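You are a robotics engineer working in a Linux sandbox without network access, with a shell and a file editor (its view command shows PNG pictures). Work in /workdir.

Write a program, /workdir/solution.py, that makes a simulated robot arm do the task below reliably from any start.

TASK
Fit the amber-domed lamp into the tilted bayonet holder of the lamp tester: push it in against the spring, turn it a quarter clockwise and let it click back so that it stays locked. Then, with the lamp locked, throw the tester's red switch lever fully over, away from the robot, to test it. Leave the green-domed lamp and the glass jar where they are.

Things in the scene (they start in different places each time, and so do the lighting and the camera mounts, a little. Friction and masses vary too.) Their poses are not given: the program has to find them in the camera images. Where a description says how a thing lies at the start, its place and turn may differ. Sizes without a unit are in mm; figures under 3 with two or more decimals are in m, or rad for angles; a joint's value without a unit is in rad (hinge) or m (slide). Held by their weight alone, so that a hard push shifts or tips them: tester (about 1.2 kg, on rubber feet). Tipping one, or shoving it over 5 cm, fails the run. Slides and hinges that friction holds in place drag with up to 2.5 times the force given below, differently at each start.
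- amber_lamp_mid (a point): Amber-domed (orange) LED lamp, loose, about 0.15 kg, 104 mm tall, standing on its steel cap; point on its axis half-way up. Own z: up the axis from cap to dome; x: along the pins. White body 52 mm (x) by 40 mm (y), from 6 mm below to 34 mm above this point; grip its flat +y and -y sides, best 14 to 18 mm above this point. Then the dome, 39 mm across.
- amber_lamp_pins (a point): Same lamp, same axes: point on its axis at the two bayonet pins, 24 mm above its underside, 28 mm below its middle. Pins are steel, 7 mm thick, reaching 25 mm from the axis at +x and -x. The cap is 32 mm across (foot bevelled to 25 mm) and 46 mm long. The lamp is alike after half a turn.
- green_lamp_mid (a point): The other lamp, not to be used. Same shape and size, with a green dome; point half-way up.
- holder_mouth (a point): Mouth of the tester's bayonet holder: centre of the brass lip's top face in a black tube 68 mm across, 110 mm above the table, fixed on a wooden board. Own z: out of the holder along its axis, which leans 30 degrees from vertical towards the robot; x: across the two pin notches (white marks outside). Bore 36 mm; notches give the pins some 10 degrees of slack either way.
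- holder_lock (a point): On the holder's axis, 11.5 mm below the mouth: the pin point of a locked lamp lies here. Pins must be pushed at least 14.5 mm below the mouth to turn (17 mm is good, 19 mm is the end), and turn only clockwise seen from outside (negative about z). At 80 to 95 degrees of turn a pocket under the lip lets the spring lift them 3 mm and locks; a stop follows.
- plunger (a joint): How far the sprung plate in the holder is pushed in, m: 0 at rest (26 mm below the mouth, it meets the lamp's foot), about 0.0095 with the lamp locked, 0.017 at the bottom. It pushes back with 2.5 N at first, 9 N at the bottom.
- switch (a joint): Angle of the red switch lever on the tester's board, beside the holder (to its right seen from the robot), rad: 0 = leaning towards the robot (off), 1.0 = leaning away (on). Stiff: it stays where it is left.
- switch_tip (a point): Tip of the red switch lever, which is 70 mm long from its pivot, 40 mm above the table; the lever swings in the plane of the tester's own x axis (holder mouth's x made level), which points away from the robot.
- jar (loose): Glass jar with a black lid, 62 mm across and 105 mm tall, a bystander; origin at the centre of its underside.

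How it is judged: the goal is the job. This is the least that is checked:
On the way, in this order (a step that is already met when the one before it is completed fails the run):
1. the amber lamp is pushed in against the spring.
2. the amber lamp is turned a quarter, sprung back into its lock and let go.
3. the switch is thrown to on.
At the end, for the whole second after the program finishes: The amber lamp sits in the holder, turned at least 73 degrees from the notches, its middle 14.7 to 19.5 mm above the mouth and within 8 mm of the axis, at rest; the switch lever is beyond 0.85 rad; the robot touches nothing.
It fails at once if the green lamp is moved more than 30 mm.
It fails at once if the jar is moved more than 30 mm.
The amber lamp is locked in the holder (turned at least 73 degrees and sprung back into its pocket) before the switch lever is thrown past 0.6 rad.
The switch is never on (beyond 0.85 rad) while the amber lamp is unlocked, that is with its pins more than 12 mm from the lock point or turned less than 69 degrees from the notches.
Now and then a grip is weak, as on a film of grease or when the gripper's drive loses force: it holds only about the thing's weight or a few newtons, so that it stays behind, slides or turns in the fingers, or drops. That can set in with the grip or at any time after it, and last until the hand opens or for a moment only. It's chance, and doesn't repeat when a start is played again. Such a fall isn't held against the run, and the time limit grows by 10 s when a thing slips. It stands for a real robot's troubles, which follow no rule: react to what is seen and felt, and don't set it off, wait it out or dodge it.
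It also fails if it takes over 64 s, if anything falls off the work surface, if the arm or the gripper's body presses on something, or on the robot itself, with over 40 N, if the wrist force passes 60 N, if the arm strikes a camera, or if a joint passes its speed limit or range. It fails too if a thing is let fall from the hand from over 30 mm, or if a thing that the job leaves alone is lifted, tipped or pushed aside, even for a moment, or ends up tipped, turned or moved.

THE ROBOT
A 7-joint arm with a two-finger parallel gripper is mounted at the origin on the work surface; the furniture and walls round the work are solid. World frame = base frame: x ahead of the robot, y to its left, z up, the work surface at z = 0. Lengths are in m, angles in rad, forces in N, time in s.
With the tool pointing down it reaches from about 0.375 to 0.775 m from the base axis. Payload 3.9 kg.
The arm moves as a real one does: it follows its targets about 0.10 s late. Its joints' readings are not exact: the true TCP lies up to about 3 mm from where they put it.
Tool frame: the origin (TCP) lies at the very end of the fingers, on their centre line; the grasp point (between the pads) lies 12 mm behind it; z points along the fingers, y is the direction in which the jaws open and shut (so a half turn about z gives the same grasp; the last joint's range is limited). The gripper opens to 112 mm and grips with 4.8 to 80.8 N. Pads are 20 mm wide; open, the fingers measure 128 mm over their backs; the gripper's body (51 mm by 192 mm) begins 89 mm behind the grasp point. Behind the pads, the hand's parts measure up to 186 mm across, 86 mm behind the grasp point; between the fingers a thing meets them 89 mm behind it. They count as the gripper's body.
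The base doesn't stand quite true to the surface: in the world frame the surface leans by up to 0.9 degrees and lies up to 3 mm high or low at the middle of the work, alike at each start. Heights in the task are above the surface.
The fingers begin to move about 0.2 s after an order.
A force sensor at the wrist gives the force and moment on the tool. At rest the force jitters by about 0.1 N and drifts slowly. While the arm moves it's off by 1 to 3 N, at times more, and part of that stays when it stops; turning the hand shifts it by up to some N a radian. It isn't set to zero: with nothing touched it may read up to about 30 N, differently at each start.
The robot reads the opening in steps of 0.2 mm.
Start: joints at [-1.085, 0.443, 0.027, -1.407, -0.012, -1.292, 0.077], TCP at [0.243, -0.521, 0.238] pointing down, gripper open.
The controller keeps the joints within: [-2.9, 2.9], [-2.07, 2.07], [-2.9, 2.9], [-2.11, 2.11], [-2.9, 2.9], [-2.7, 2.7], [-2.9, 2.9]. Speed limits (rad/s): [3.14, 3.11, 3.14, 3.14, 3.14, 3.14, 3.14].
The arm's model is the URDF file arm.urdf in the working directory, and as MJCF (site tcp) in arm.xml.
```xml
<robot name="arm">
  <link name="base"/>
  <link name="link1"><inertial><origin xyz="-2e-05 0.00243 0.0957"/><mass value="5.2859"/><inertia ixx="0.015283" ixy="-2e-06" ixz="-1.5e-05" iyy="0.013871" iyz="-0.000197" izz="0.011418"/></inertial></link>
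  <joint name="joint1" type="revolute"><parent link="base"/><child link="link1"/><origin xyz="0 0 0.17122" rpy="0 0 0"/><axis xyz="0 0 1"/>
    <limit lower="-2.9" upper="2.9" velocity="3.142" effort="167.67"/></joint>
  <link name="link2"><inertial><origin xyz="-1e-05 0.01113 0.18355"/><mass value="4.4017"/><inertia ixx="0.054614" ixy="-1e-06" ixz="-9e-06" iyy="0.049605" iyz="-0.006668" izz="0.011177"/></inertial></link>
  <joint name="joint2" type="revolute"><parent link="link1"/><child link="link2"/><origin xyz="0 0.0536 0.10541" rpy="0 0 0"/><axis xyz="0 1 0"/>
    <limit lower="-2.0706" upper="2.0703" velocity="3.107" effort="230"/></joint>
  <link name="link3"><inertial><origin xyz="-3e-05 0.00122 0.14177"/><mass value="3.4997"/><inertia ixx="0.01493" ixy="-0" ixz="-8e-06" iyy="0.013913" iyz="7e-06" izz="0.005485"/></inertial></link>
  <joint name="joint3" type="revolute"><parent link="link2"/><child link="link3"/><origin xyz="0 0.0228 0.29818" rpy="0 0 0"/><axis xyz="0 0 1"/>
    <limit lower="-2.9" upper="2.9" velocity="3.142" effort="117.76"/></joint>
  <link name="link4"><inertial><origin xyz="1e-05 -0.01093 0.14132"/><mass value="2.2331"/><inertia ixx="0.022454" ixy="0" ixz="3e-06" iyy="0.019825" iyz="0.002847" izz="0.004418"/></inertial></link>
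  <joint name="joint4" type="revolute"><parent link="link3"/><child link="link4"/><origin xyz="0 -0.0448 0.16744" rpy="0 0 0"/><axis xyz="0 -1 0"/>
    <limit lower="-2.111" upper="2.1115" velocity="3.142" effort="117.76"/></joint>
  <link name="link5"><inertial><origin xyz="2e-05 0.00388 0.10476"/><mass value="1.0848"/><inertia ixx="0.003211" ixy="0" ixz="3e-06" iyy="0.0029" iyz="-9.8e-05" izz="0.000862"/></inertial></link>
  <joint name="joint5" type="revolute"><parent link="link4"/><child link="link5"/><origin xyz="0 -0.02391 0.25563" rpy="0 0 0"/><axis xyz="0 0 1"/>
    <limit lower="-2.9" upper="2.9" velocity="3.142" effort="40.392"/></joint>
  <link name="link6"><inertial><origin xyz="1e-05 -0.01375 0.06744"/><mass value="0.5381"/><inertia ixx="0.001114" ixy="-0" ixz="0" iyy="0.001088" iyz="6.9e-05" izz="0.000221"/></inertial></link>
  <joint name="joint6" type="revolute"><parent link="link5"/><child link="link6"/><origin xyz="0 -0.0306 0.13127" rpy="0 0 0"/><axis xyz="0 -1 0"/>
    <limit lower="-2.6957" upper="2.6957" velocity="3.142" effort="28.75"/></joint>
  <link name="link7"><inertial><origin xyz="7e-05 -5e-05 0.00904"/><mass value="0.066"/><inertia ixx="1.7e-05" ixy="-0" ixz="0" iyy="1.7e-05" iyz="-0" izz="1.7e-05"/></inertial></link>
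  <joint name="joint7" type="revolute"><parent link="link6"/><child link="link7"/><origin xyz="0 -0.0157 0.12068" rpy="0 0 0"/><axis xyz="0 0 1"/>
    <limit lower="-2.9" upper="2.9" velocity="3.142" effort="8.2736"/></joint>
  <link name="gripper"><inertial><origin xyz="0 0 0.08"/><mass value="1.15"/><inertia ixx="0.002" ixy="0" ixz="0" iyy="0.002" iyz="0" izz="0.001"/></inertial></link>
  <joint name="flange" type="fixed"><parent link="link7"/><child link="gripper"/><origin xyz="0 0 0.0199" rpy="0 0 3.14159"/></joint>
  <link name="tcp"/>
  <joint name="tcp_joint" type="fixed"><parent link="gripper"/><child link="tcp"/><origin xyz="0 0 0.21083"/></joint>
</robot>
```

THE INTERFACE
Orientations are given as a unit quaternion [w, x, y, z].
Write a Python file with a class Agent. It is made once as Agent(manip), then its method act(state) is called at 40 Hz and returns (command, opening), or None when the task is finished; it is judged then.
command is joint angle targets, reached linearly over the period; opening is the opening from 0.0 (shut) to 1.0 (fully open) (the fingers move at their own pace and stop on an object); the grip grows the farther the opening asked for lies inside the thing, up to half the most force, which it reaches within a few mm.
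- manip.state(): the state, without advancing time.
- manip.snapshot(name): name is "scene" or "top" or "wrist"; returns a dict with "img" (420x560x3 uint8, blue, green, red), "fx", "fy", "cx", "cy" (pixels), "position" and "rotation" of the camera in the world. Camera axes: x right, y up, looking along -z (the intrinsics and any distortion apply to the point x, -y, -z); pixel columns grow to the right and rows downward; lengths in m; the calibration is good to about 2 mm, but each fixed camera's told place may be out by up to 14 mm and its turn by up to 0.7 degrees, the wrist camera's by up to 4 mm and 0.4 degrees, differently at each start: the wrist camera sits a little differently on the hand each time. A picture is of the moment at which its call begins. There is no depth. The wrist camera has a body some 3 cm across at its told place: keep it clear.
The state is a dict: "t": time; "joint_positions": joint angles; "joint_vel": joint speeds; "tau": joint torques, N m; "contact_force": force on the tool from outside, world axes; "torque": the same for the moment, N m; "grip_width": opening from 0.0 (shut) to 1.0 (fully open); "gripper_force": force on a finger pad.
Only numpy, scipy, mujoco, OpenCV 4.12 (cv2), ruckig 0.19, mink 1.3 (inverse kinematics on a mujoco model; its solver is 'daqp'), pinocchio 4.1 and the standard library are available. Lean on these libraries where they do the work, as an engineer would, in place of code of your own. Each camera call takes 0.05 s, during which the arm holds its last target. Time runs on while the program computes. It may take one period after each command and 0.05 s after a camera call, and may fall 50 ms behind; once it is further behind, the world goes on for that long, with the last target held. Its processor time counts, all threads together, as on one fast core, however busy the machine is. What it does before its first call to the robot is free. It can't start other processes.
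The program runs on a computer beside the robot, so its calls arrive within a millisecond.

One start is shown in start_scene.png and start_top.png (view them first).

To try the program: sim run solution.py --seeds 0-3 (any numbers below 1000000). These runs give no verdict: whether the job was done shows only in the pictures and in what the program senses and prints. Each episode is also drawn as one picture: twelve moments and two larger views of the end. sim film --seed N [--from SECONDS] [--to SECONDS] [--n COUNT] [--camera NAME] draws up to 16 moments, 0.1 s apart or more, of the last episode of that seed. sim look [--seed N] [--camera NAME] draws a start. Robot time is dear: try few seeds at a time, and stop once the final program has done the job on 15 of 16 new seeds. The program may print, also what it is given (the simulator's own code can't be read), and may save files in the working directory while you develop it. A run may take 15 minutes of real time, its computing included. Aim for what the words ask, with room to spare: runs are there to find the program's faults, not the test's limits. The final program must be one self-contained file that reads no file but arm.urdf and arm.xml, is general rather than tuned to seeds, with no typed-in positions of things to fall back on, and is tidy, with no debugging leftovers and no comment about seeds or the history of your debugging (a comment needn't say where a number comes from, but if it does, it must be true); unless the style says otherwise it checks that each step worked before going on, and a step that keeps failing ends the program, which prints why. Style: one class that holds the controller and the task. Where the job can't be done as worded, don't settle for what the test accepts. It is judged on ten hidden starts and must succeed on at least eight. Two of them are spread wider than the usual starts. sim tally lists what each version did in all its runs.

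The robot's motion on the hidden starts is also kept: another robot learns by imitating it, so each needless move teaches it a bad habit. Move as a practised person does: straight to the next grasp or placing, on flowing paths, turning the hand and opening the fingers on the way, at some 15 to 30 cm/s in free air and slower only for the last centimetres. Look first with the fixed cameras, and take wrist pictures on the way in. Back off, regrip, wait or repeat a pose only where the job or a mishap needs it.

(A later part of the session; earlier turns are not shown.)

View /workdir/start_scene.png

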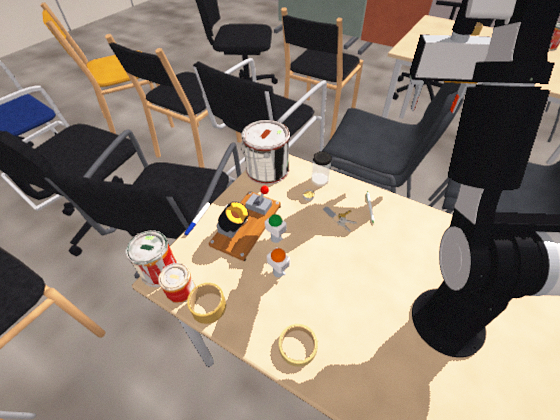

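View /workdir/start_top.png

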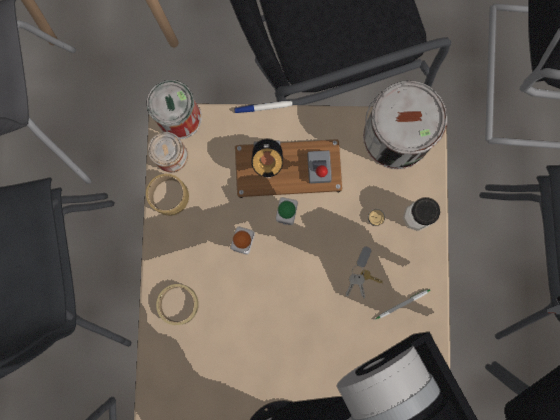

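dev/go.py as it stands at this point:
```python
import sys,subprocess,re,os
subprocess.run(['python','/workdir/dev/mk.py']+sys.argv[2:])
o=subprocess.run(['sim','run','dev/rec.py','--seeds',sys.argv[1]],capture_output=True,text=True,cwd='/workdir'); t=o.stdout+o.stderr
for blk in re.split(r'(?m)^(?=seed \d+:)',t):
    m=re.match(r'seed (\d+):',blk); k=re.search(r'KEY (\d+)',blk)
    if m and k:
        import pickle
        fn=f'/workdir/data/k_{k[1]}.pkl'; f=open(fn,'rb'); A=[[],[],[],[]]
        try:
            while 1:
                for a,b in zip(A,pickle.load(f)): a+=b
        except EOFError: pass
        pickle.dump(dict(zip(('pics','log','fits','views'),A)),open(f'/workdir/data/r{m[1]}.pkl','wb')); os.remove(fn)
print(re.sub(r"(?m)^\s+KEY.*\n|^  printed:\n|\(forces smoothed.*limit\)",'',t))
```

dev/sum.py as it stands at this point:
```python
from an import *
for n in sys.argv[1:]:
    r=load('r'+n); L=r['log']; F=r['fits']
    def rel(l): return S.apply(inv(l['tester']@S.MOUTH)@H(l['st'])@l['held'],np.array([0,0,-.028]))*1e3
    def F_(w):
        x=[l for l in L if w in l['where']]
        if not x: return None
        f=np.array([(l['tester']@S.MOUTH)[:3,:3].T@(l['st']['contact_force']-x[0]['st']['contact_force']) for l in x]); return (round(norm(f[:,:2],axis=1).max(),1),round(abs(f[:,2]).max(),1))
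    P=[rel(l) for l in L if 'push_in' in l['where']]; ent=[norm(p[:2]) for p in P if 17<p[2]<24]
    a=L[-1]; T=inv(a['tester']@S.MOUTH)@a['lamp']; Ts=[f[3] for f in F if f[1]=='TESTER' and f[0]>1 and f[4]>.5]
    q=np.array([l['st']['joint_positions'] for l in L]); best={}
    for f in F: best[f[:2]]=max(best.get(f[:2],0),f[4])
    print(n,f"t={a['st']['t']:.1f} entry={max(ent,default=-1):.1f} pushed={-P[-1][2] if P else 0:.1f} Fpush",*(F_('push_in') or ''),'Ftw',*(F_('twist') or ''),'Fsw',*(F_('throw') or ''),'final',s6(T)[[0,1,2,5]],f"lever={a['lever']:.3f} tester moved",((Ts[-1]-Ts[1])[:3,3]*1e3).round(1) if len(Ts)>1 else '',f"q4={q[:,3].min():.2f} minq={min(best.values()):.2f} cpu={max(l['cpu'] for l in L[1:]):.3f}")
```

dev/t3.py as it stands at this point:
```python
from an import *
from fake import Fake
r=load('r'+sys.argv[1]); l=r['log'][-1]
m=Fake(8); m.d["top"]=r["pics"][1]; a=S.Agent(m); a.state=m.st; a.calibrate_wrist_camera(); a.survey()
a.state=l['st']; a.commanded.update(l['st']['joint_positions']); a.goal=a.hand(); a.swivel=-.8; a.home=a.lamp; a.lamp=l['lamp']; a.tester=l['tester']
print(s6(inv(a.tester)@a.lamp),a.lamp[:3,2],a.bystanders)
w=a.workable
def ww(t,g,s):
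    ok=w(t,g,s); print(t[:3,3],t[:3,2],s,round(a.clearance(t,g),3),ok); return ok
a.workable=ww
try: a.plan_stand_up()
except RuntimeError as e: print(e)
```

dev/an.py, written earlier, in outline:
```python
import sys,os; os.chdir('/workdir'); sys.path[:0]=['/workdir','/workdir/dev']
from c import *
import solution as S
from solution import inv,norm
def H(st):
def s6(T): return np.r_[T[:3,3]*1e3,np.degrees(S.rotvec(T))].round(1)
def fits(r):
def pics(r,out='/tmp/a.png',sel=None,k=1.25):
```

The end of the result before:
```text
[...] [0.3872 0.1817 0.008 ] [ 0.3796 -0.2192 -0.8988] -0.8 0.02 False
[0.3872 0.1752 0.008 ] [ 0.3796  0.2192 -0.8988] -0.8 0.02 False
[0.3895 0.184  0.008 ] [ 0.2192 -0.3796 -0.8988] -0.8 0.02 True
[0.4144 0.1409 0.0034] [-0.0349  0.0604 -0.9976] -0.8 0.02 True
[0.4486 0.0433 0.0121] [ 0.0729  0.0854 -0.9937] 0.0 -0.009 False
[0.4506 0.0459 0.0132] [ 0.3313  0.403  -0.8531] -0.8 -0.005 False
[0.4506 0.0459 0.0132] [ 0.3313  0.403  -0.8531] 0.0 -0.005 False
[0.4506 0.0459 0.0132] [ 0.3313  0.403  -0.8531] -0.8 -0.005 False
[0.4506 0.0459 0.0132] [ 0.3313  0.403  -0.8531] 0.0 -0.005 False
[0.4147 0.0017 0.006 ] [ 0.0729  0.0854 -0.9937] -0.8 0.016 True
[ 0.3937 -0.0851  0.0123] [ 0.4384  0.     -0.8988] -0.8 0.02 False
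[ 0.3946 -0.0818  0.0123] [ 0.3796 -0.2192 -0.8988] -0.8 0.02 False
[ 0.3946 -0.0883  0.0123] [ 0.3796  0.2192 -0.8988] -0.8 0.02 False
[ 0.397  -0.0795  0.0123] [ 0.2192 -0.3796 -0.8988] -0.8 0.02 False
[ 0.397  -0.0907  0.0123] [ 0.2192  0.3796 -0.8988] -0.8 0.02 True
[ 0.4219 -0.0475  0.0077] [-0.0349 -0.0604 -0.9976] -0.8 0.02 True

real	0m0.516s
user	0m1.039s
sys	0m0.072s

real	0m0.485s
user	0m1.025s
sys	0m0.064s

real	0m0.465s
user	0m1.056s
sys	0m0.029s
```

```bash
cd /workdir; python dev/go.py 16-17 dev/m_c.py; python dev/sum.py 16 17
```

```text
seed 16: ran (49.4 s, 0.92 s of it while the program computed)
  peaks : {'wrist_N': 27.26, 'joint_speed': 0.76}
    The lamp is not locked at 5.7 s; taking hold of it again.
    The lamp is not locked at 8.9 s; taking hold of it again.
seed 17: ran (25.37 s, 0.97 s of it while the program computed)
  peaks : {'wrist_N': 13.35, 'joint_speed': 0.76}
    The lamp is not locked at 5.0 s; taking hold of it again.
    The lamp is not locked at 8.1 s; taking hold of it again.
    Giving up at 23.7 s: the fallen lamp lies out of the hand's reach.
seed 16 drawn, picture: /workdir/pics/film_41_16.png
seed 17 drawn, picture: /workdir/pics/film_41_17.png
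2 run

16 t=48.1 entry=1.1 pushed=17.0 Fpush 2.1 7.8 Ftw 2.0 1.6 Fsw 4.0 5.9 final [ -3.5  -1.8  16.  -88.1] lever=0.977 tester moved [2.1 1.5 2.4] q4=-1.99 minq=0.39 cpu=0.221
17 t=23.7 entry=-1.0 pushed=0.0 Fpush Ftw Fsw final [-182.9 -192.5    2.4  -75.7] lever=0.000 tester moved  q4=-2.07 minq=0.11 cpu=0.343
```

```bash
cd /workdir; python dev/t3.py 17 | head -30; python - <<'EOF'
import sys; sys.path.insert(0,'dev')
from an import *
for n in (16,17):
    r=load('r%d'%n); L=r['log']; last=None; f0=None
    for l in L:
        w=l['where']
        if w!=last:
            print(n, round(l['st']['t'],2), w[2:] if isinstance(w,(list,tuple)) else w, (H(l['st'])[:3,3]*1e3).round(), round(l['st']['grip_width']*112,1), np.round(l['st']['contact_force']-L[0]['st']['contact_force'],1)) if l['st']['t']>8 and l['st']['t']<42 else None
            last=w
    F=np.array([norm(l['st']['contact_force']-L[0]['st']['contact_force']) for l in L]); i=F.argmax(); print('peak',F[i],L[i]['st']['t'],L[i]['where'])
EOF
```

View /workdir/pics/film_41_17.png

```text
[-159.6 -192.5   20.6   71.5   55.   -55.1] [-0.001  -0.9973  0.0739] [array([0.412 , 0.0899, 0.09  ]), array([ 0.5935, -0.2039,  0.105 ]), array([ 0.5415, -0.2764,  0.105 ]), array([0.6528, 0.2247, 0.105 ]), array([0.7785, 0.0356, 0.105 ])]
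[ 0.3863 -0.0946  0.0132] [ 0.2666  0.4374 -0.8588] -0.8 0.02 True
[ 0.4071 -0.0851  0.0568] [ 0.866 -0.    -0.5  ] -0.8 0.02 False
[ 0.4062 -0.0816  0.0568] [ 0.75   0.433 -0.5  ] -0.8 0.02 False
[ 0.4062 -0.0885  0.0568] [ 0.75  -0.433 -0.5  ] -0.8 0.02 False
[ 0.4037 -0.0791  0.0568] [ 0.433  0.75  -0.5  ] -0.8 0.02 False
[ 0.4037 -0.0911  0.0568] [ 0.433 -0.75  -0.5  ] -0.8 -0.008 False
[ 0.4002 -0.0781  0.0568] [ 0.     0.866 -0.5  ] -0.8 0.02 False
[ 0.4002 -0.092   0.0568] [-0.    -0.866 -0.5  ] -0.8 0.004 False
[ 0.3967 -0.0791  0.0568] [-0.433  0.75  -0.5  ] -0.8 0.006 False
[ 0.3967 -0.0911  0.0568] [-0.433 -0.75  -0.5  ] -0.8 -0.015 False
[ 0.3942 -0.0885  0.0568] [-0.75  -0.433 -0.5  ] -0.8 -0.007 False
[ 0.3942 -0.0816  0.0568] [-0.75   0.433 -0.5  ] -0.8 0.007 False
[ 0.3933 -0.0851  0.0568] [-0.866  0.    -0.5  ] -0.8 -0.016 False
[ 0.3863 -0.0946  0.0132] [ 0.2666  0.4374 -0.8588] 0.0 0.02 False
[ 0.3863 -0.0946  0.0132] [ 0.2666  0.4374 -0.8588] -0.8 0.02 False
[ 0.3863 -0.0946  0.0132] [ 0.2666  0.4374 -0.8588] 0.0 0.02 False
[ 0.3865 -0.0959  0.0127] [ 0.2891  0.2747 -0.9171] -0.8 0.02 False
[ 0.3865 -0.0959  0.0127] [ 0.2891  0.2747 -0.9171] 0.0 0.02 False
[ 0.3865 -0.0959  0.0127] [ 0.2891  0.2747 -0.9171] -0.8 0.02 False
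[ 0.3865 -0.0959  0.0127] [ 0.2891  0.2747 -0.9171] 0.0 0.02 False
[ 0.3867 -0.0986  0.0124] [ 0.3073 -0.0707 -0.949 ] -0.8 0.02 False
[ 0.3867 -0.0986  0.0124] [ 0.3073 -0.0707 -0.949 ] 0.0 0.02 False
[ 0.3867 -0.0986  0.0124] [ 0.3073 -0.0707 -0.949 ] -0.8 0.02 False
[ 0.3867 -0.0986  0.0124] [ 0.3073 -0.0707 -0.949 ] 0.0 0.02 False
[ 0.3864 -0.102   0.0134] [ 0.2781 -0.4855 -0.8288] -0.8 0.02 False
[ 0.3864 -0.102   0.0134] [ 0.2781 -0.4855 -0.8288] 0.0 0.02 False
[ 0.3864 -0.102   0.0134] [ 0.2781 -0.4855 -0.8288] -0.8 0.019 False
[ 0.3864 -0.102   0.0134] [ 0.2781 -0.4855 -0.8288] 0.0 0.019 False
[ 0.3867 -0.0448  0.0084] [ 0.3073 -0.0707 -0.949 ] -0.8 0.02 False
16 8.12 fit_lamp/let_go/open [515. 109. 187.] 33.8 [ 0.1  0.6 -0.5]
16 8.55 fit_lamp/wait [515. 111. 187.] 50.8 [ 0.   0.4 -0. ]
16 8.95 fit_lamp/retrieve/search/until [516. 109. 187.] 58.0 [0.6 0.3 0.1]
16 11.79 fit_lamp/retrieve/stand_up/until [525.  67. 219.] 58.0 [ 1.  -0.1 -0.6]
16 14.33 fit_lamp/retrieve/stand_up/close/until [509. 111.  48.] 50.0 [-0.6  0.2 -0.6]
16 15.68 fit_lamp/retrieve/stand_up/close [511. 107.   9.] 50.0 [-0.2  0.   0.2]
16 15.88 fit_lamp/retrieve/stand_up/until [511. 107.   8.] 30.9 [-0.5 -0.3  0.4]
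16 19.76 fit_lamp/retrieve/stand_up/set_down/until [417. 158. 154.] 30.7 [ 0.2  1.3 -1.4]
16 21.13 fit_lamp/retrieve/stand_up/open [420. 153.  11.] 30.7 [ 0.6 -0.5  6. ]
16 21.48 fit_lamp/retrieve/search/until [420. 153.  10.] 44.3 [-0.3  1.1  0.1]
16 24.02 fit_lamp/retrieve/stand_up/until [399. 189. 220.] 50.0 [ 0.5 -0.1  0.3]
16 27.46 fit_lamp/retrieve/stand_up/close/until [385. 211.  50.] 70.0 [ 0.2  1.  -0.2]
16 28.81 fit_lamp/retrieve/stand_up/close [393. 195.  12.] 70.0 [ 0.   1.2 -0.2]
16 29.01 fit_lamp/retrieve/stand_up/until [393. 195.  12.] 51.7 [ 0.1  0.7 -0.2]
16 33.16 fit_lamp/retrieve/stand_up/set_down/until [401. 182. 196.] 51.7 [-0.6 -0.3 -0.8]
16 34.71 fit_lamp/retrieve/stand_up/open [402. 184.  56.] 51.7 [-0.1 -0.6 -0.2]
16 35.03 fit_lamp/retrieve/search/until [401. 184.  52.] 62.4 [-0.3 -0.8  0.4]
16 37.1 fit_lamp/retrieve/fetch/until [398. 190. 220.] 70.0 [ 0.8 -0.4  0. ]
16 37.8 fit_lamp/retrieve/fetch [399. 190. 187.] 58.0 [ 1.2 -0.  -1. ]
16 38.33 fit_lamp/retrieve/fetch/close/until [398. 194. 122.] 58.0 [-0.2  1.   0.2]
16 38.88 fit_lamp/retrieve/fetch/close [398. 191.  52.] 58.0 [-0.1  1.1 -1.3]
16 39.08 fit_lamp/carry/until [398. 191.  51.] 39.7 [ 0.2  0.9 -0.1]
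16 39.98 fit_lamp/carry/aim/until [398. 189. 120.] 39.7 [-0.1  0.7 -1.4]
16 40.98 fit_lamp/carry/until [541.  92. 184.] 39.7 [ 0.6 -0.7 -2.3]
16 41.2 fit_lamp/carry/aim/until [570.  68. 180.] 39.7 [ 0.9 -0.4 -2.4]
16 41.52 fit_lamp/push_in/until [588.  58. 171.] 39.7 [ 0.5  0.3 -0.5]
peak 35.17255758538127 5.025 fit_lamp/let_go/open
17 8.1 fit_lamp/retrieve/search/until [485.  18. 187.] 58.0 [-0.  -0.1  0.1]
17 11.09 fit_lamp/retrieve/stand_up/until [453.  35. 220.] 58.0 [ 0.7  1.4 -0.1]
17 14.15 fit_lamp/retrieve/stand_up/close/until [453. -24.  44.] 50.0 [-0.  -0.3 -0.5]
17 15.5 fit_lamp/retrieve/stand_up/close [453.  -4.  10.] 50.0 [-0.1 -0.3 -0.4]
17 15.7 fit_lamp/retrieve/stand_up/until [453.  -3.   9.] 30.9 [-0.2 -0.4 -0. ]
17 19.57 fit_lamp/retrieve/stand_up/set_down/until [382. -57. 158.] 30.9 [ 1.1 -1.2  0.4]
17 21.12 fit_lamp/retrieve/stand_up/open [383. -51.  12.] 30.9 [ 0.5 -1.1 -1. ]
17 21.48 fit_lamp/retrieve/search/until [384. -51.   9.] 44.5 [0.4 0.  0.2]
17 23.67  [390. -92. 220.] 50.0 [-0.1 -0.7  0.1]
peak 18.32691983672013 4.325 fit_lamp/let_go/open
```

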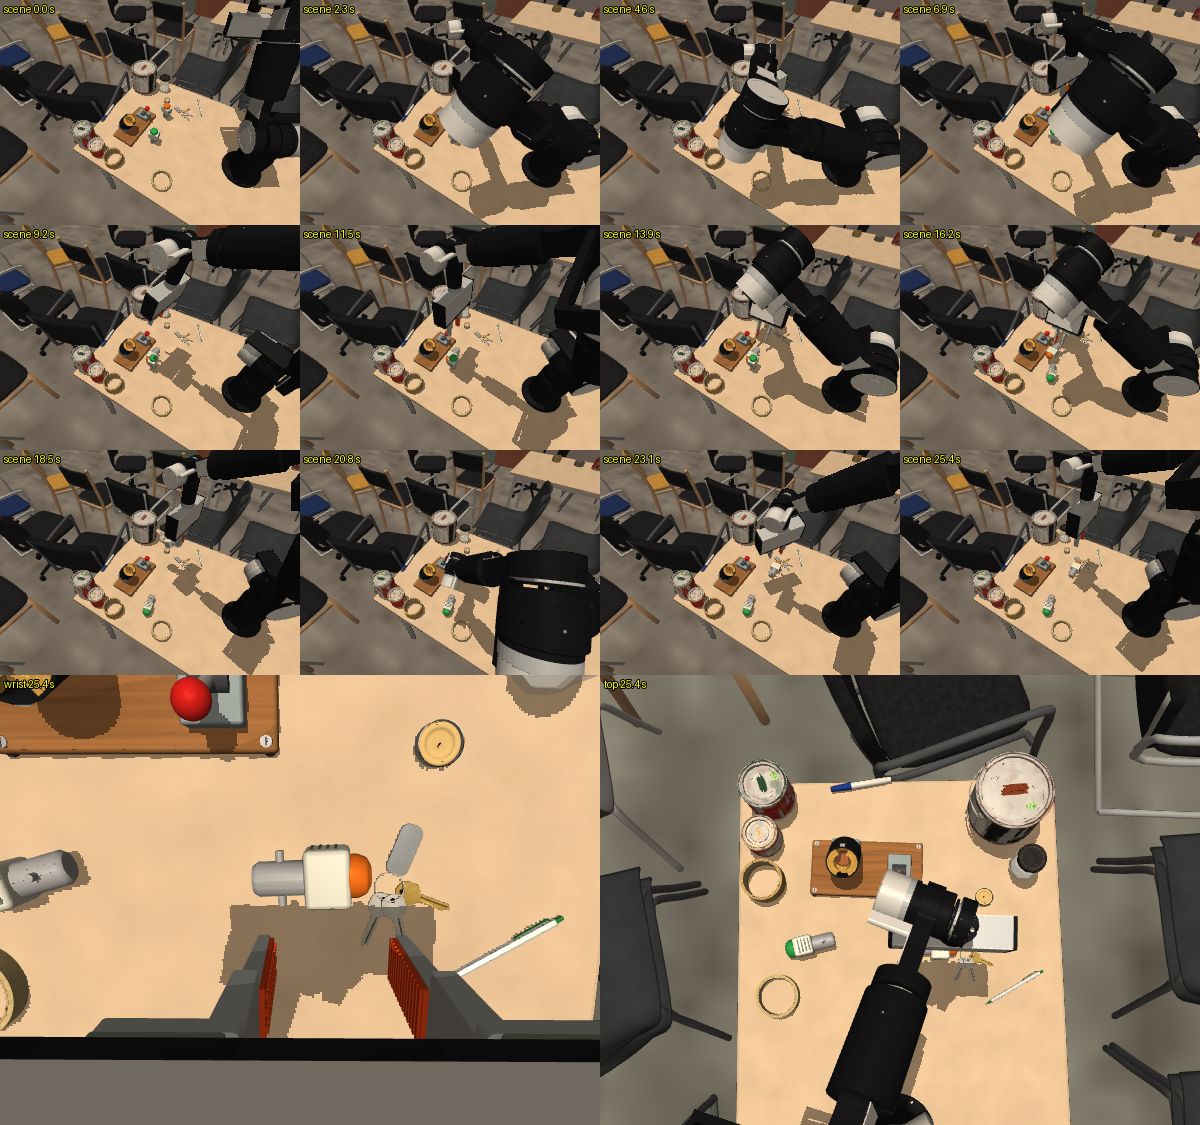

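```bash
cd /workdir; sim film --seed 17 --from 11.1 --to 16.3 --n 12 --camera wrist; python - <<'EOF'
import sys; sys.path.insert(0,'dev')
from an import *
r=load('r16'); L=r['log']
for l in L:
    if 3.2<l['st']['t']<5.5: print(round(l['st']['t'],2), l['where'],(H(l['st'])[:3,3]*1e3).round(1), round(l['st']['grip_width']*112,1), np.round(l['st']['contact_force']-L[0]['st']['contact_force'],1), s6(l['held'])[2] if l['held'] is not None else '', s6(l['lamp'])[2])
r=load('r17'); L=r['log']
for l in L[::4]:
    if 13.2<l['st']['t']<16.3: print(round(l['st']['t'],2), l['where'],(H(l['st'])[:3,3]*1e3).round(1),H(l['st'])[:3,1],H(l['st'])[:3,2], round(l['st']['grip_width']*112,1), np.round(l['st']['contact_force']-L[0]['st']['contact_force'],1))
print(l['lamp'])
EOF
```

```text
picture: /workdir/pics/part_5_17.png
3.23 fit_lamp/fetch [394.3 187.7 138. ] 58.0 [-2.8 -0.2  0.8]  46.5
3.25 fit_lamp/fetch [395.6 189.7 134.2] 58.0 [-1.5  0.9  0.3]  46.5
3.27 fit_lamp/fetch [396.9 191.7 130.6] 58.0 [-0.1  1.7  0.5]  46.5
3.3 fit_lamp/fetch [397.8 193.3 126.7] 58.0 [ 1.2  2.6 -0.1]  46.5
3.33 fit_lamp/fetch/close/until [398.2 194.2 122.7] 58.0 [-0.3  1.4  0.9]  47.0
3.4 fit_lamp/fetch/close/until [397.7 193.7 111.2] 58.0 [-0.7  0.4 -1. ]  47.0
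3.42 fit_lamp/fetch/close/until [397.4 193.1 108.5] 58.0 [-0.3 -0.3  0.3]  47.0
3.45 fit_lamp/fetch/close/until [397.4 192.7 106. ] 58.0 [0.3 0.6 1.5]  47.0
3.48 fit_lamp/fetch/close/until [397.6 192.4 103.3] 58.0 [-0.2  0.1  1. ]  47.0
3.5 fit_lamp/fetch/close/until [397.8 192.2 100.2] 58.0 [-0.4 -0.6  1.2]  47.0
3.52 fit_lamp/fetch/close/until [397.8 191.8  96.8] 58.0 [ 0.5 -0.   0.3]  47.0
3.55 fit_lamp/fetch/close/until [397.7 191.4  93.1] 58.0 [0.8 0.4 0.6]  47.0
3.58 fit_lamp/fetch/close/until [397.6 191.2  89.3] 58.0 [0.4 0.5 0.4]  47.0
3.6 fit_lamp/fetch/close/until [397.5 191.1  85.4] 58.0 [ 0.1 -0.3  0.9]  47.0
3.62 fit_lamp/fetch/close/until [397.5 191.2  81.5] 58.0 [-0.2 -0.2  0.5]  47.0
3.65 fit_lamp/fetch/close/until [397.5 191.4  77.7] 58.0 [-0.6 -0.6 -0.2]  47.0
3.67 fit_lamp/fetch/close/until [397.6 191.7  73.9] 58.0 [-0.3 -0.2 -0.1]  47.0
3.7 fit_lamp/fetch/close/until [397.6 191.9  70.2] 58.0 [-0.3  0.5  0.1]  47.0
3.73 fit_lamp/fetch/close/until [397.6 192.1  66.8] 58.0 [ 0.1  1.3 -0.4]  47.0
3.75 fit_lamp/fetch/close/until [397.7 192.2  63.6] 58.0 [ 0.2  1.  -0.6]  47.0
3.77 fit_lamp/fetch/close/until [397.7 192.1  60.8] 58.0 [ 0.4  0.6 -0.4]  47.0
3.8 fit_lamp/fetch/close/until [397.7 191.9  58.3] 58.0 [ 0.2  0.3 -0.6]  47.0
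3.83 fit_lamp/fetch/close/until [397.7 191.5  56.3] 58.0 [ 0.5  0.7 -0.6]  47.0
3.85 fit_lamp/fetch/close/until [397.8 191.1  54.7] 58.0 [0.3 0.1 0.2]  47.0
3.88 fit_lamp/fetch/close [398.  190.7  53.4] 58.0 [-0.1  0.3  0.3]  47.0
3.9 fit_lamp/fetch/close [398.1 190.3  52.4] 57.1 [ 0.1  0.4 -0.1]  47.0
3.92 fit_lamp/fetch/close [398.1 190.1  51.7] 55.3 [ 0.2  0.2 -0.2]  47.0
3.95 fit_lamp/fetch/close [398.2 189.9  51.1] 52.9 [ 0.2  0.2 -0.1]  47.0
3.98 fit_lamp/fetch/close [398.2 189.9  50.7] 50.2 [ 0.4  0.4 -0. ]  47.0
4.0 fit_lamp/fetch/close [398.2 189.9  50.6] 47.5 [ 0.2  0.4 -0.3]  47.0
4.03 fit_lamp/fetch/close [398.2 190.   50.5] 44.5 [ 0.   0.8 -0.2]  47.0
4.05 fit_lamp/fetch/close [398.2 190.   50.5] 41.4 [0.3 0.6 0. ]  47.0
4.08 fit_lamp/carry/until [398.2 190.   50.5] 39.7 [ 0.   1.  -0.2] 3.5 47.0
4.1 fit_lamp/carry/until [398.2 190.   50.5] 39.7 [ 0.1  0.8 -0. ] 3.5 47.0
4.12 fit_lamp/carry/until [398.2 190.   50.5] 39.7 [0.2 0.7 0. ] 3.5 47.0
4.15 fit_lamp/carry/until [398.2 190.   50.5] 39.7 [ 0.2  0.7 -0.1] 3.5 47.0
4.17 fit_lamp/carry/until [398.2 190.   50.5] 39.7 [ 0.1  0.7 -0.1] 3.5 47.0
4.2 fit_lamp/carry/until [398.2 190.   50.5] 39.7 [0.2 0.6 0. ] 3.5 47.0
4.22 fit_lamp/carry/until [398.2 190.   50.5] 39.7 [0.2 0.5 0. ] 3.5 47.0
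4.25 fit_lamp/carry/until [398.2 189.8  50.5] 39.7 [ 0.2  1.8 -1.7] 3.5 47.0
4.28 fit_lamp/carry/until [398.1 189.3  50.8] 39.9 [-0.3  1.1 -1.9] 3.5 47.0
4.3 fit_lamp/carry/until [398.2 188.5  51.5] 40.3 [ 0.   0.7 -0.6] 3.5 47.0
4.33 fit_lamp/carry/until [398.1 187.6  52.6] 40.5 [ 1.2  0.7 -0.4] 3.5 47.0
4.35 fit_lamp/carry/until [397.6 186.9  54. ] 40.6 [ 0.7  1.2 -0.6] 3.5 47.0
4.38 fit_lamp/carry/until [397.1 186.4  55.7] 40.6 [-0.9  0.3 -0.9] 3.5 47.0
4.4 fit_lamp/carry/until [397.  186.2  57.7] 40.6 [-0.8 -0.6 -1. ] 3.5 47.0
4.42 fit_lamp/let_go/put_back/set_down/until [397.1 186.4  60. ] 40.8 [-0.7  0.3  0.3] 12.0 48.0
4.5 fit_lamp/let_go/put_back/set_down/until [398.3 188.7  66.4] 40.8 [0.1 0.2 1.1] 12.0 48.0
4.53 fit_lamp/let_go/put_back/set_down/until [398.6 189.6  67.8] 40.8 [0.6 0.4 0.5] 12.0 48.0
4.55 fit_lamp/let_go/put_back/set_down/until [398.8 190.2  68.9] 40.8 [1.2 1.  0.7] 12.0 48.0
4.58 fit_lamp/let_go/put_back/set_down/until [398.9 190.7  69.8] 40.8 [ 0.8  0.7 -0. ] 12.0 48.0
4.6 fit_lamp/let_go/put_back/set_down/until [398.8 190.8  70.5] 40.8 [0.6 0.  0. ] 12.0 48.0
4.62 fit_lamp/let_go/put_back/set_down/until [398.7 190.9  70.9] 40.8 [-0.4 -0.2  0.2] 12.0 48.0
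4.65 fit_lamp/let_go/put_back/set_down/until [398.7 190.9  71.1] 40.8 [0.3 0.4 0.3] 12.0 48.0
4.67 fit_lamp/let_go/put_back/set_down/until [398.6 190.9  71.1] 40.8 [ 0.1  0.5 -0.4] 12.0 48.0
4.7 fit_lamp/let_go/put_back/set_down/until [398.7 190.9  71.1] 40.8 [0.3 0.3 0.2] 12.0 48.0
4.72 fit_lamp/let_go/put_back/set_down/until [398.6 190.9  71.1] 40.8 [0.2 0.4 0.2] 12.0 48.0
4.75 fit_lamp/let_go/put_back/set_down/until [398.7 190.9  71.1] 40.8 [0.  0.6 0.3] 12.0 48.0
4.78 fit_lamp/let_go/put_back/set_down/until [398.5 191.   70.8] 40.8 [0.7 0.5 1.1] 12.0 48.0
4.8 fit_lamp/let_go/put_back/set_down/until [398.  191.2  70.2] 40.8 [0.9 0.7 1.5] 12.0 48.0
4.83 fit_lamp/let_go/put_back/set_down/until [397.7 191.2  69.3] 40.8 [1.5 1.2 1.2] 12.0 48.0
4.85 fit_lamp/let_go/put_back/set_down/until [397.4 191.1  68.1] 40.8 [1.3 0.2 0.6] 12.0 48.0
4.88 fit_lamp/let_go/put_back/set_down/until [397.  190.8  66.9] 40.8 [ 0.9  0.3 -0.1] 12.0 48.0
4.9 fit_lamp/let_go/put_back/set_down/until [396.7 190.4  65.6] 40.8 [ 0.5  0.4 -0.3] 12.0 48.0
4.92 fit_lamp/let_go/put_back/set_down/until [396.4 190.   64.3] 40.8 [ 0.5  0.3 -0.1] 12.0 48.0
4.95 fit_lamp/let_go/put_back/set_down/until [396.2 189.6  63.2] 40.8 [ 0.8 -0.   0.3] 12.0 48.0
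4.97 fit_lamp/let_go/open [396.1 189.2  62.3] 40.8 [ 0.6  0.3 -0.2] 12.0 47.0
5.0 fit_lamp/let_go/open [396.2 188.8  61.6] 40.1 [-0.7  0.7 11.1] 12.0 47.0
5.03 fit_lamp/let_go/open [396.4 188.7  61.5] 39.7 [-4.2  4.9 34.6] 12.0 47.0
5.05 fit_lamp/let_go/open [396.7 188.5  61.5] 39.7 [-3.5  3.2 27.9] 12.0 47.0
5.08 fit_lamp/let_go/open [396.9 188.4  61.6] 39.9 [-3.   2.8 20.8] 12.0 47.0
5.1 fit_lamp/let_go/open [397.  188.3  61.6] 39.7 [-2.8  2.5 20.3] 12.0 47.0
5.12 fit_lamp/let_go/open [397.  188.4  61.6] 39.7 [-3.3  2.5 21.9] 12.0 47.0
5.15 fit_lamp/let_go/open [397.  188.4  61.6] 39.7 [-3.4  2.1 22.2] 12.0 47.0
5.17 fit_lamp/let_go/open [397.  188.5  61.6] 39.9 [-3.2  1.9 22.7] 12.0 47.0
5.2 fit_lamp/let_go/open [397.3 188.5  61.3] 40.6 [-0.4  1.6  0.1] 12.0 47.0
5.22 fit_lamp/let_go/open [397.4 188.3  61.1] 42.6 [1.1 0.9 0.5] 12.0 47.0
5.25 fit_lamp/let_go/open [397.2 188.1  60.7] 44.8 [-0.   0.3 -0.3] 12.0 47.0
5.28 fit_lamp/let_go/open [396.9 187.8  60.4] 47.5 [ 0.1  0.8 -0.3] 12.0 47.0
5.3 fit_lamp/wait [396.7 187.6  60.2] 50.4 [ 0.2  0.5 -0.2] 12.0 47.8
5.38 fit_lamp/wait [396.6 187.3  59.9] 56.3 [-0.   0.6  0. ] 12.0 47.8
5.4 fit_lamp/wait [396.6 187.2  59.8] 57.1 [ 0.5  0.6 -0.3] 12.0 47.8
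5.42 fit_lamp/wait [396.7 187.   59.8] 57.4 [ 0.2  0.6 -0.1] 12.0 47.8
5.45 fit_lamp/wait [396.7 186.9  59.8] 57.6 [0.4 0.6 0.2] 12.0 47.8
5.47 fit_lamp/wait [396.8 186.8  59.8] 57.8 [ 0.4  0.4 -0.1] 12.0 47.8
13.35 fit_lamp/retrieve/stand_up/until [452.8 -66.  108.3] [ 0.9982 -0.0298 -0.0523] [-0.0287  0.5278 -0.8489] 50.0 [-0.1 -0.5 -0.2]
13.45 fit_lamp/retrieve/stand_up/until [453.1 -66.  108.4] [ 0.9983 -0.0291 -0.0507] [-0.0276  0.5282 -0.8486] 50.0 [-0.2 -0.7  0.3]
13.55 fit_lamp/retrieve/stand_up/until [454.4 -64.8 105. ] [ 0.9984 -0.0327 -0.0459] [-0.0219  0.5262 -0.8501] 50.0 [-0.1 -1.5  1.5]
13.65 fit_lamp/retrieve/stand_up/until [453.8 -58.8  95.4] [ 0.9984 -0.0339 -0.0454] [-0.0209  0.524  -0.8515] 50.0 [-0.6 -0.2  1.1]
13.75 fit_lamp/retrieve/stand_up/until [453.3 -51.3  84.4] [ 0.9985 -0.0326 -0.0448] [-0.0213  0.5216 -0.8529] 50.0 [-0.1 -0.2 -0.3]
13.85 fit_lamp/retrieve/stand_up/until [453.2 -44.1  74. ] [ 0.9986 -0.0313 -0.0425] [-0.0201  0.519  -0.8545] 50.0 [-0.8 -0.5 -1.6]
13.95 fit_lamp/retrieve/stand_up/until [453.3 -37.1  64. ] [ 0.9988 -0.0307 -0.0394] [-0.0179  0.5164 -0.8561] 50.0 [-0.2 -0.5 -0.5]
14.05 fit_lamp/retrieve/stand_up/until [453.4 -30.4  54. ] [ 0.9989 -0.0305 -0.0364] [-0.0155  0.5139 -0.8577] 50.0 [-0.6 -0.4 -0.2]
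14.15 fit_lamp/retrieve/stand_up/close/until [453.4 -24.   44.2] [ 0.999  -0.0305 -0.034 ] [-0.0136  0.5115 -0.8592] 50.0 [-0.  -0.3 -0.5]
14.25 fit_lamp/retrieve/stand_up/close/until [453.1 -19.4  37.1] [ 0.999  -0.0301 -0.0333] [-0.0133  0.5097 -0.8602] 50.0 [-0.2  0.5 -0.6]
14.35 fit_lamp/retrieve/stand_up/close/until [453.3 -17.5  34. ] [ 0.999  -0.0301 -0.0316] [-0.0119  0.5088 -0.8608] 50.0 [-0.1 -0.4  0. ]
14.45 fit_lamp/retrieve/stand_up/close/until [453.8 -16.6  32.4] [ 0.9991 -0.0309 -0.03  ] [-0.0101  0.5089 -0.8608] 50.0 [ 0.  -0.2 -0. ]
14.55 fit_lamp/retrieve/stand_up/close/until [453.6 -15.4  30.4] [ 0.9991 -0.031  -0.0304] [-0.0103  0.5091 -0.8607] 50.0 [-0.5 -0.5 -0.2]
14.65 fit_lamp/retrieve/stand_up/close/until [453.3 -14.   27.8] [ 0.999  -0.0307 -0.0313] [-0.0113  0.509  -0.8607] 50.0 [ 0.2 -0.5  0.4]
14.75 fit_lamp/retrieve/stand_up/close/until [453.3 -12.6  25.6] [ 0.999  -0.0305 -0.0314] [-0.0115  0.509  -0.8607] 50.0 [-0.2 -0.1 -0.4]
14.85 fit_lamp/retrieve/stand_up/close/until [453.4 -11.4  23.6] [ 0.9991 -0.0306 -0.0309] [-0.0111  0.509  -0.8607] 50.0 [ 0.1 -0.5 -0.5]
14.95 fit_lamp/retrieve/stand_up/close/until [453.4 -10.3  21.6] [ 0.999  -0.0308 -0.0308] [-0.0109  0.5089 -0.8608] 50.0 [-0.6 -0.4 -0.3]
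15.05 fit_lamp/retrieve/stand_up/close/until [453.3  -9.3  19.4] [ 0.999  -0.0312 -0.031 ] [-0.0109  0.5083 -0.8611] 50.0 [ 0.4 -0.5 -0.1]
15.15 fit_lamp/retrieve/stand_up/close/until [453.2  -8.   17.2] [ 0.999  -0.0311 -0.0311] [-0.0109  0.5084 -0.8611] 50.0 [ 0.2 -0.4  0.1]
15.25 fit_lamp/retrieve/stand_up/close/until [453.2  -6.7  15.1] [ 0.999  -0.0311 -0.0309] [-0.0108  0.5084 -0.8611] 50.0 [0.1 0.  0.1]
15.35 fit_lamp/retrieve/stand_up/close/until [453.2  -5.5  13. ] [ 0.999  -0.0312 -0.0309] [-0.0108  0.5084 -0.8611] 50.0 [ 0.1 -0.7 -0. ]
15.45 fit_lamp/retrieve/stand_up/close/until [453.2  -4.2  10.9] [ 0.999  -0.0312 -0.031 ] [-0.0109  0.5084 -0.8611] 50.0 [ 0.1 -0.4  0.2]
15.55 fit_lamp/retrieve/stand_up/close [453.   -3.5   9.5] [ 0.999  -0.031  -0.0315] [-0.0114  0.5083 -0.8611] 47.3 [-0.2 -0.2 -0.3]
15.65 fit_lamp/retrieve/stand_up/close [453.1  -3.4   9.3] [ 0.999  -0.031  -0.0311] [-0.0111  0.5083 -0.8611] 36.4 [-0.1 -0.5  0. ]
15.75 fit_lamp/retrieve/stand_up/until [453.1  -3.3   9.3] [ 0.999  -0.031  -0.0311] [-0.011   0.5083 -0.8611] 30.9 [-0.  -0.3  0. ]
15.85 fit_lamp/retrieve/stand_up/until [453.1  -3.3   9.3] [ 0.999  -0.031  -0.0311] [-0.011   0.5083 -0.8611] 30.9 [-0.1 -0.5 -0.1]
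15.95 fit_lamp/retrieve/stand_up/until [452.6  -3.8  10.5] [ 0.9988 -0.0348 -0.0346] [-0.0121  0.5074 -0.8616] 30.9 [ 0.5  0.2 -2.9]
16.05 fit_lamp/retrieve/stand_up/until [451.   -5.2  20.6] [ 0.9986 -0.0361 -0.0387] [-0.0153  0.5036 -0.8638] 30.9 [-0.3 -1.7 -3.7]
16.15 fit_lamp/retrieve/stand_up/until [450.4  -3.7  39.8] [ 0.9986 -0.0359 -0.0388] [-0.0153  0.5072 -0.8617] 30.9 [-0.4 -0.9 -1.1]
16.25 fit_lamp/retrieve/stand_up/until [452.   -3.7  60.5] [ 0.9988 -0.0347 -0.0349] [-0.0125  0.507  -0.8618] 30.9 [-0.4 -0.1 -2.3]
[[ 1.      0.0087 -0.0011  0.3833]
 [-0.002   0.097  -0.9953 -0.0904]
 [-0.0085  0.9952  0.097   0.0189]
 [ 0.      0.      0.      1.    ]]
```

View /workdir/pics/part_5_17.png

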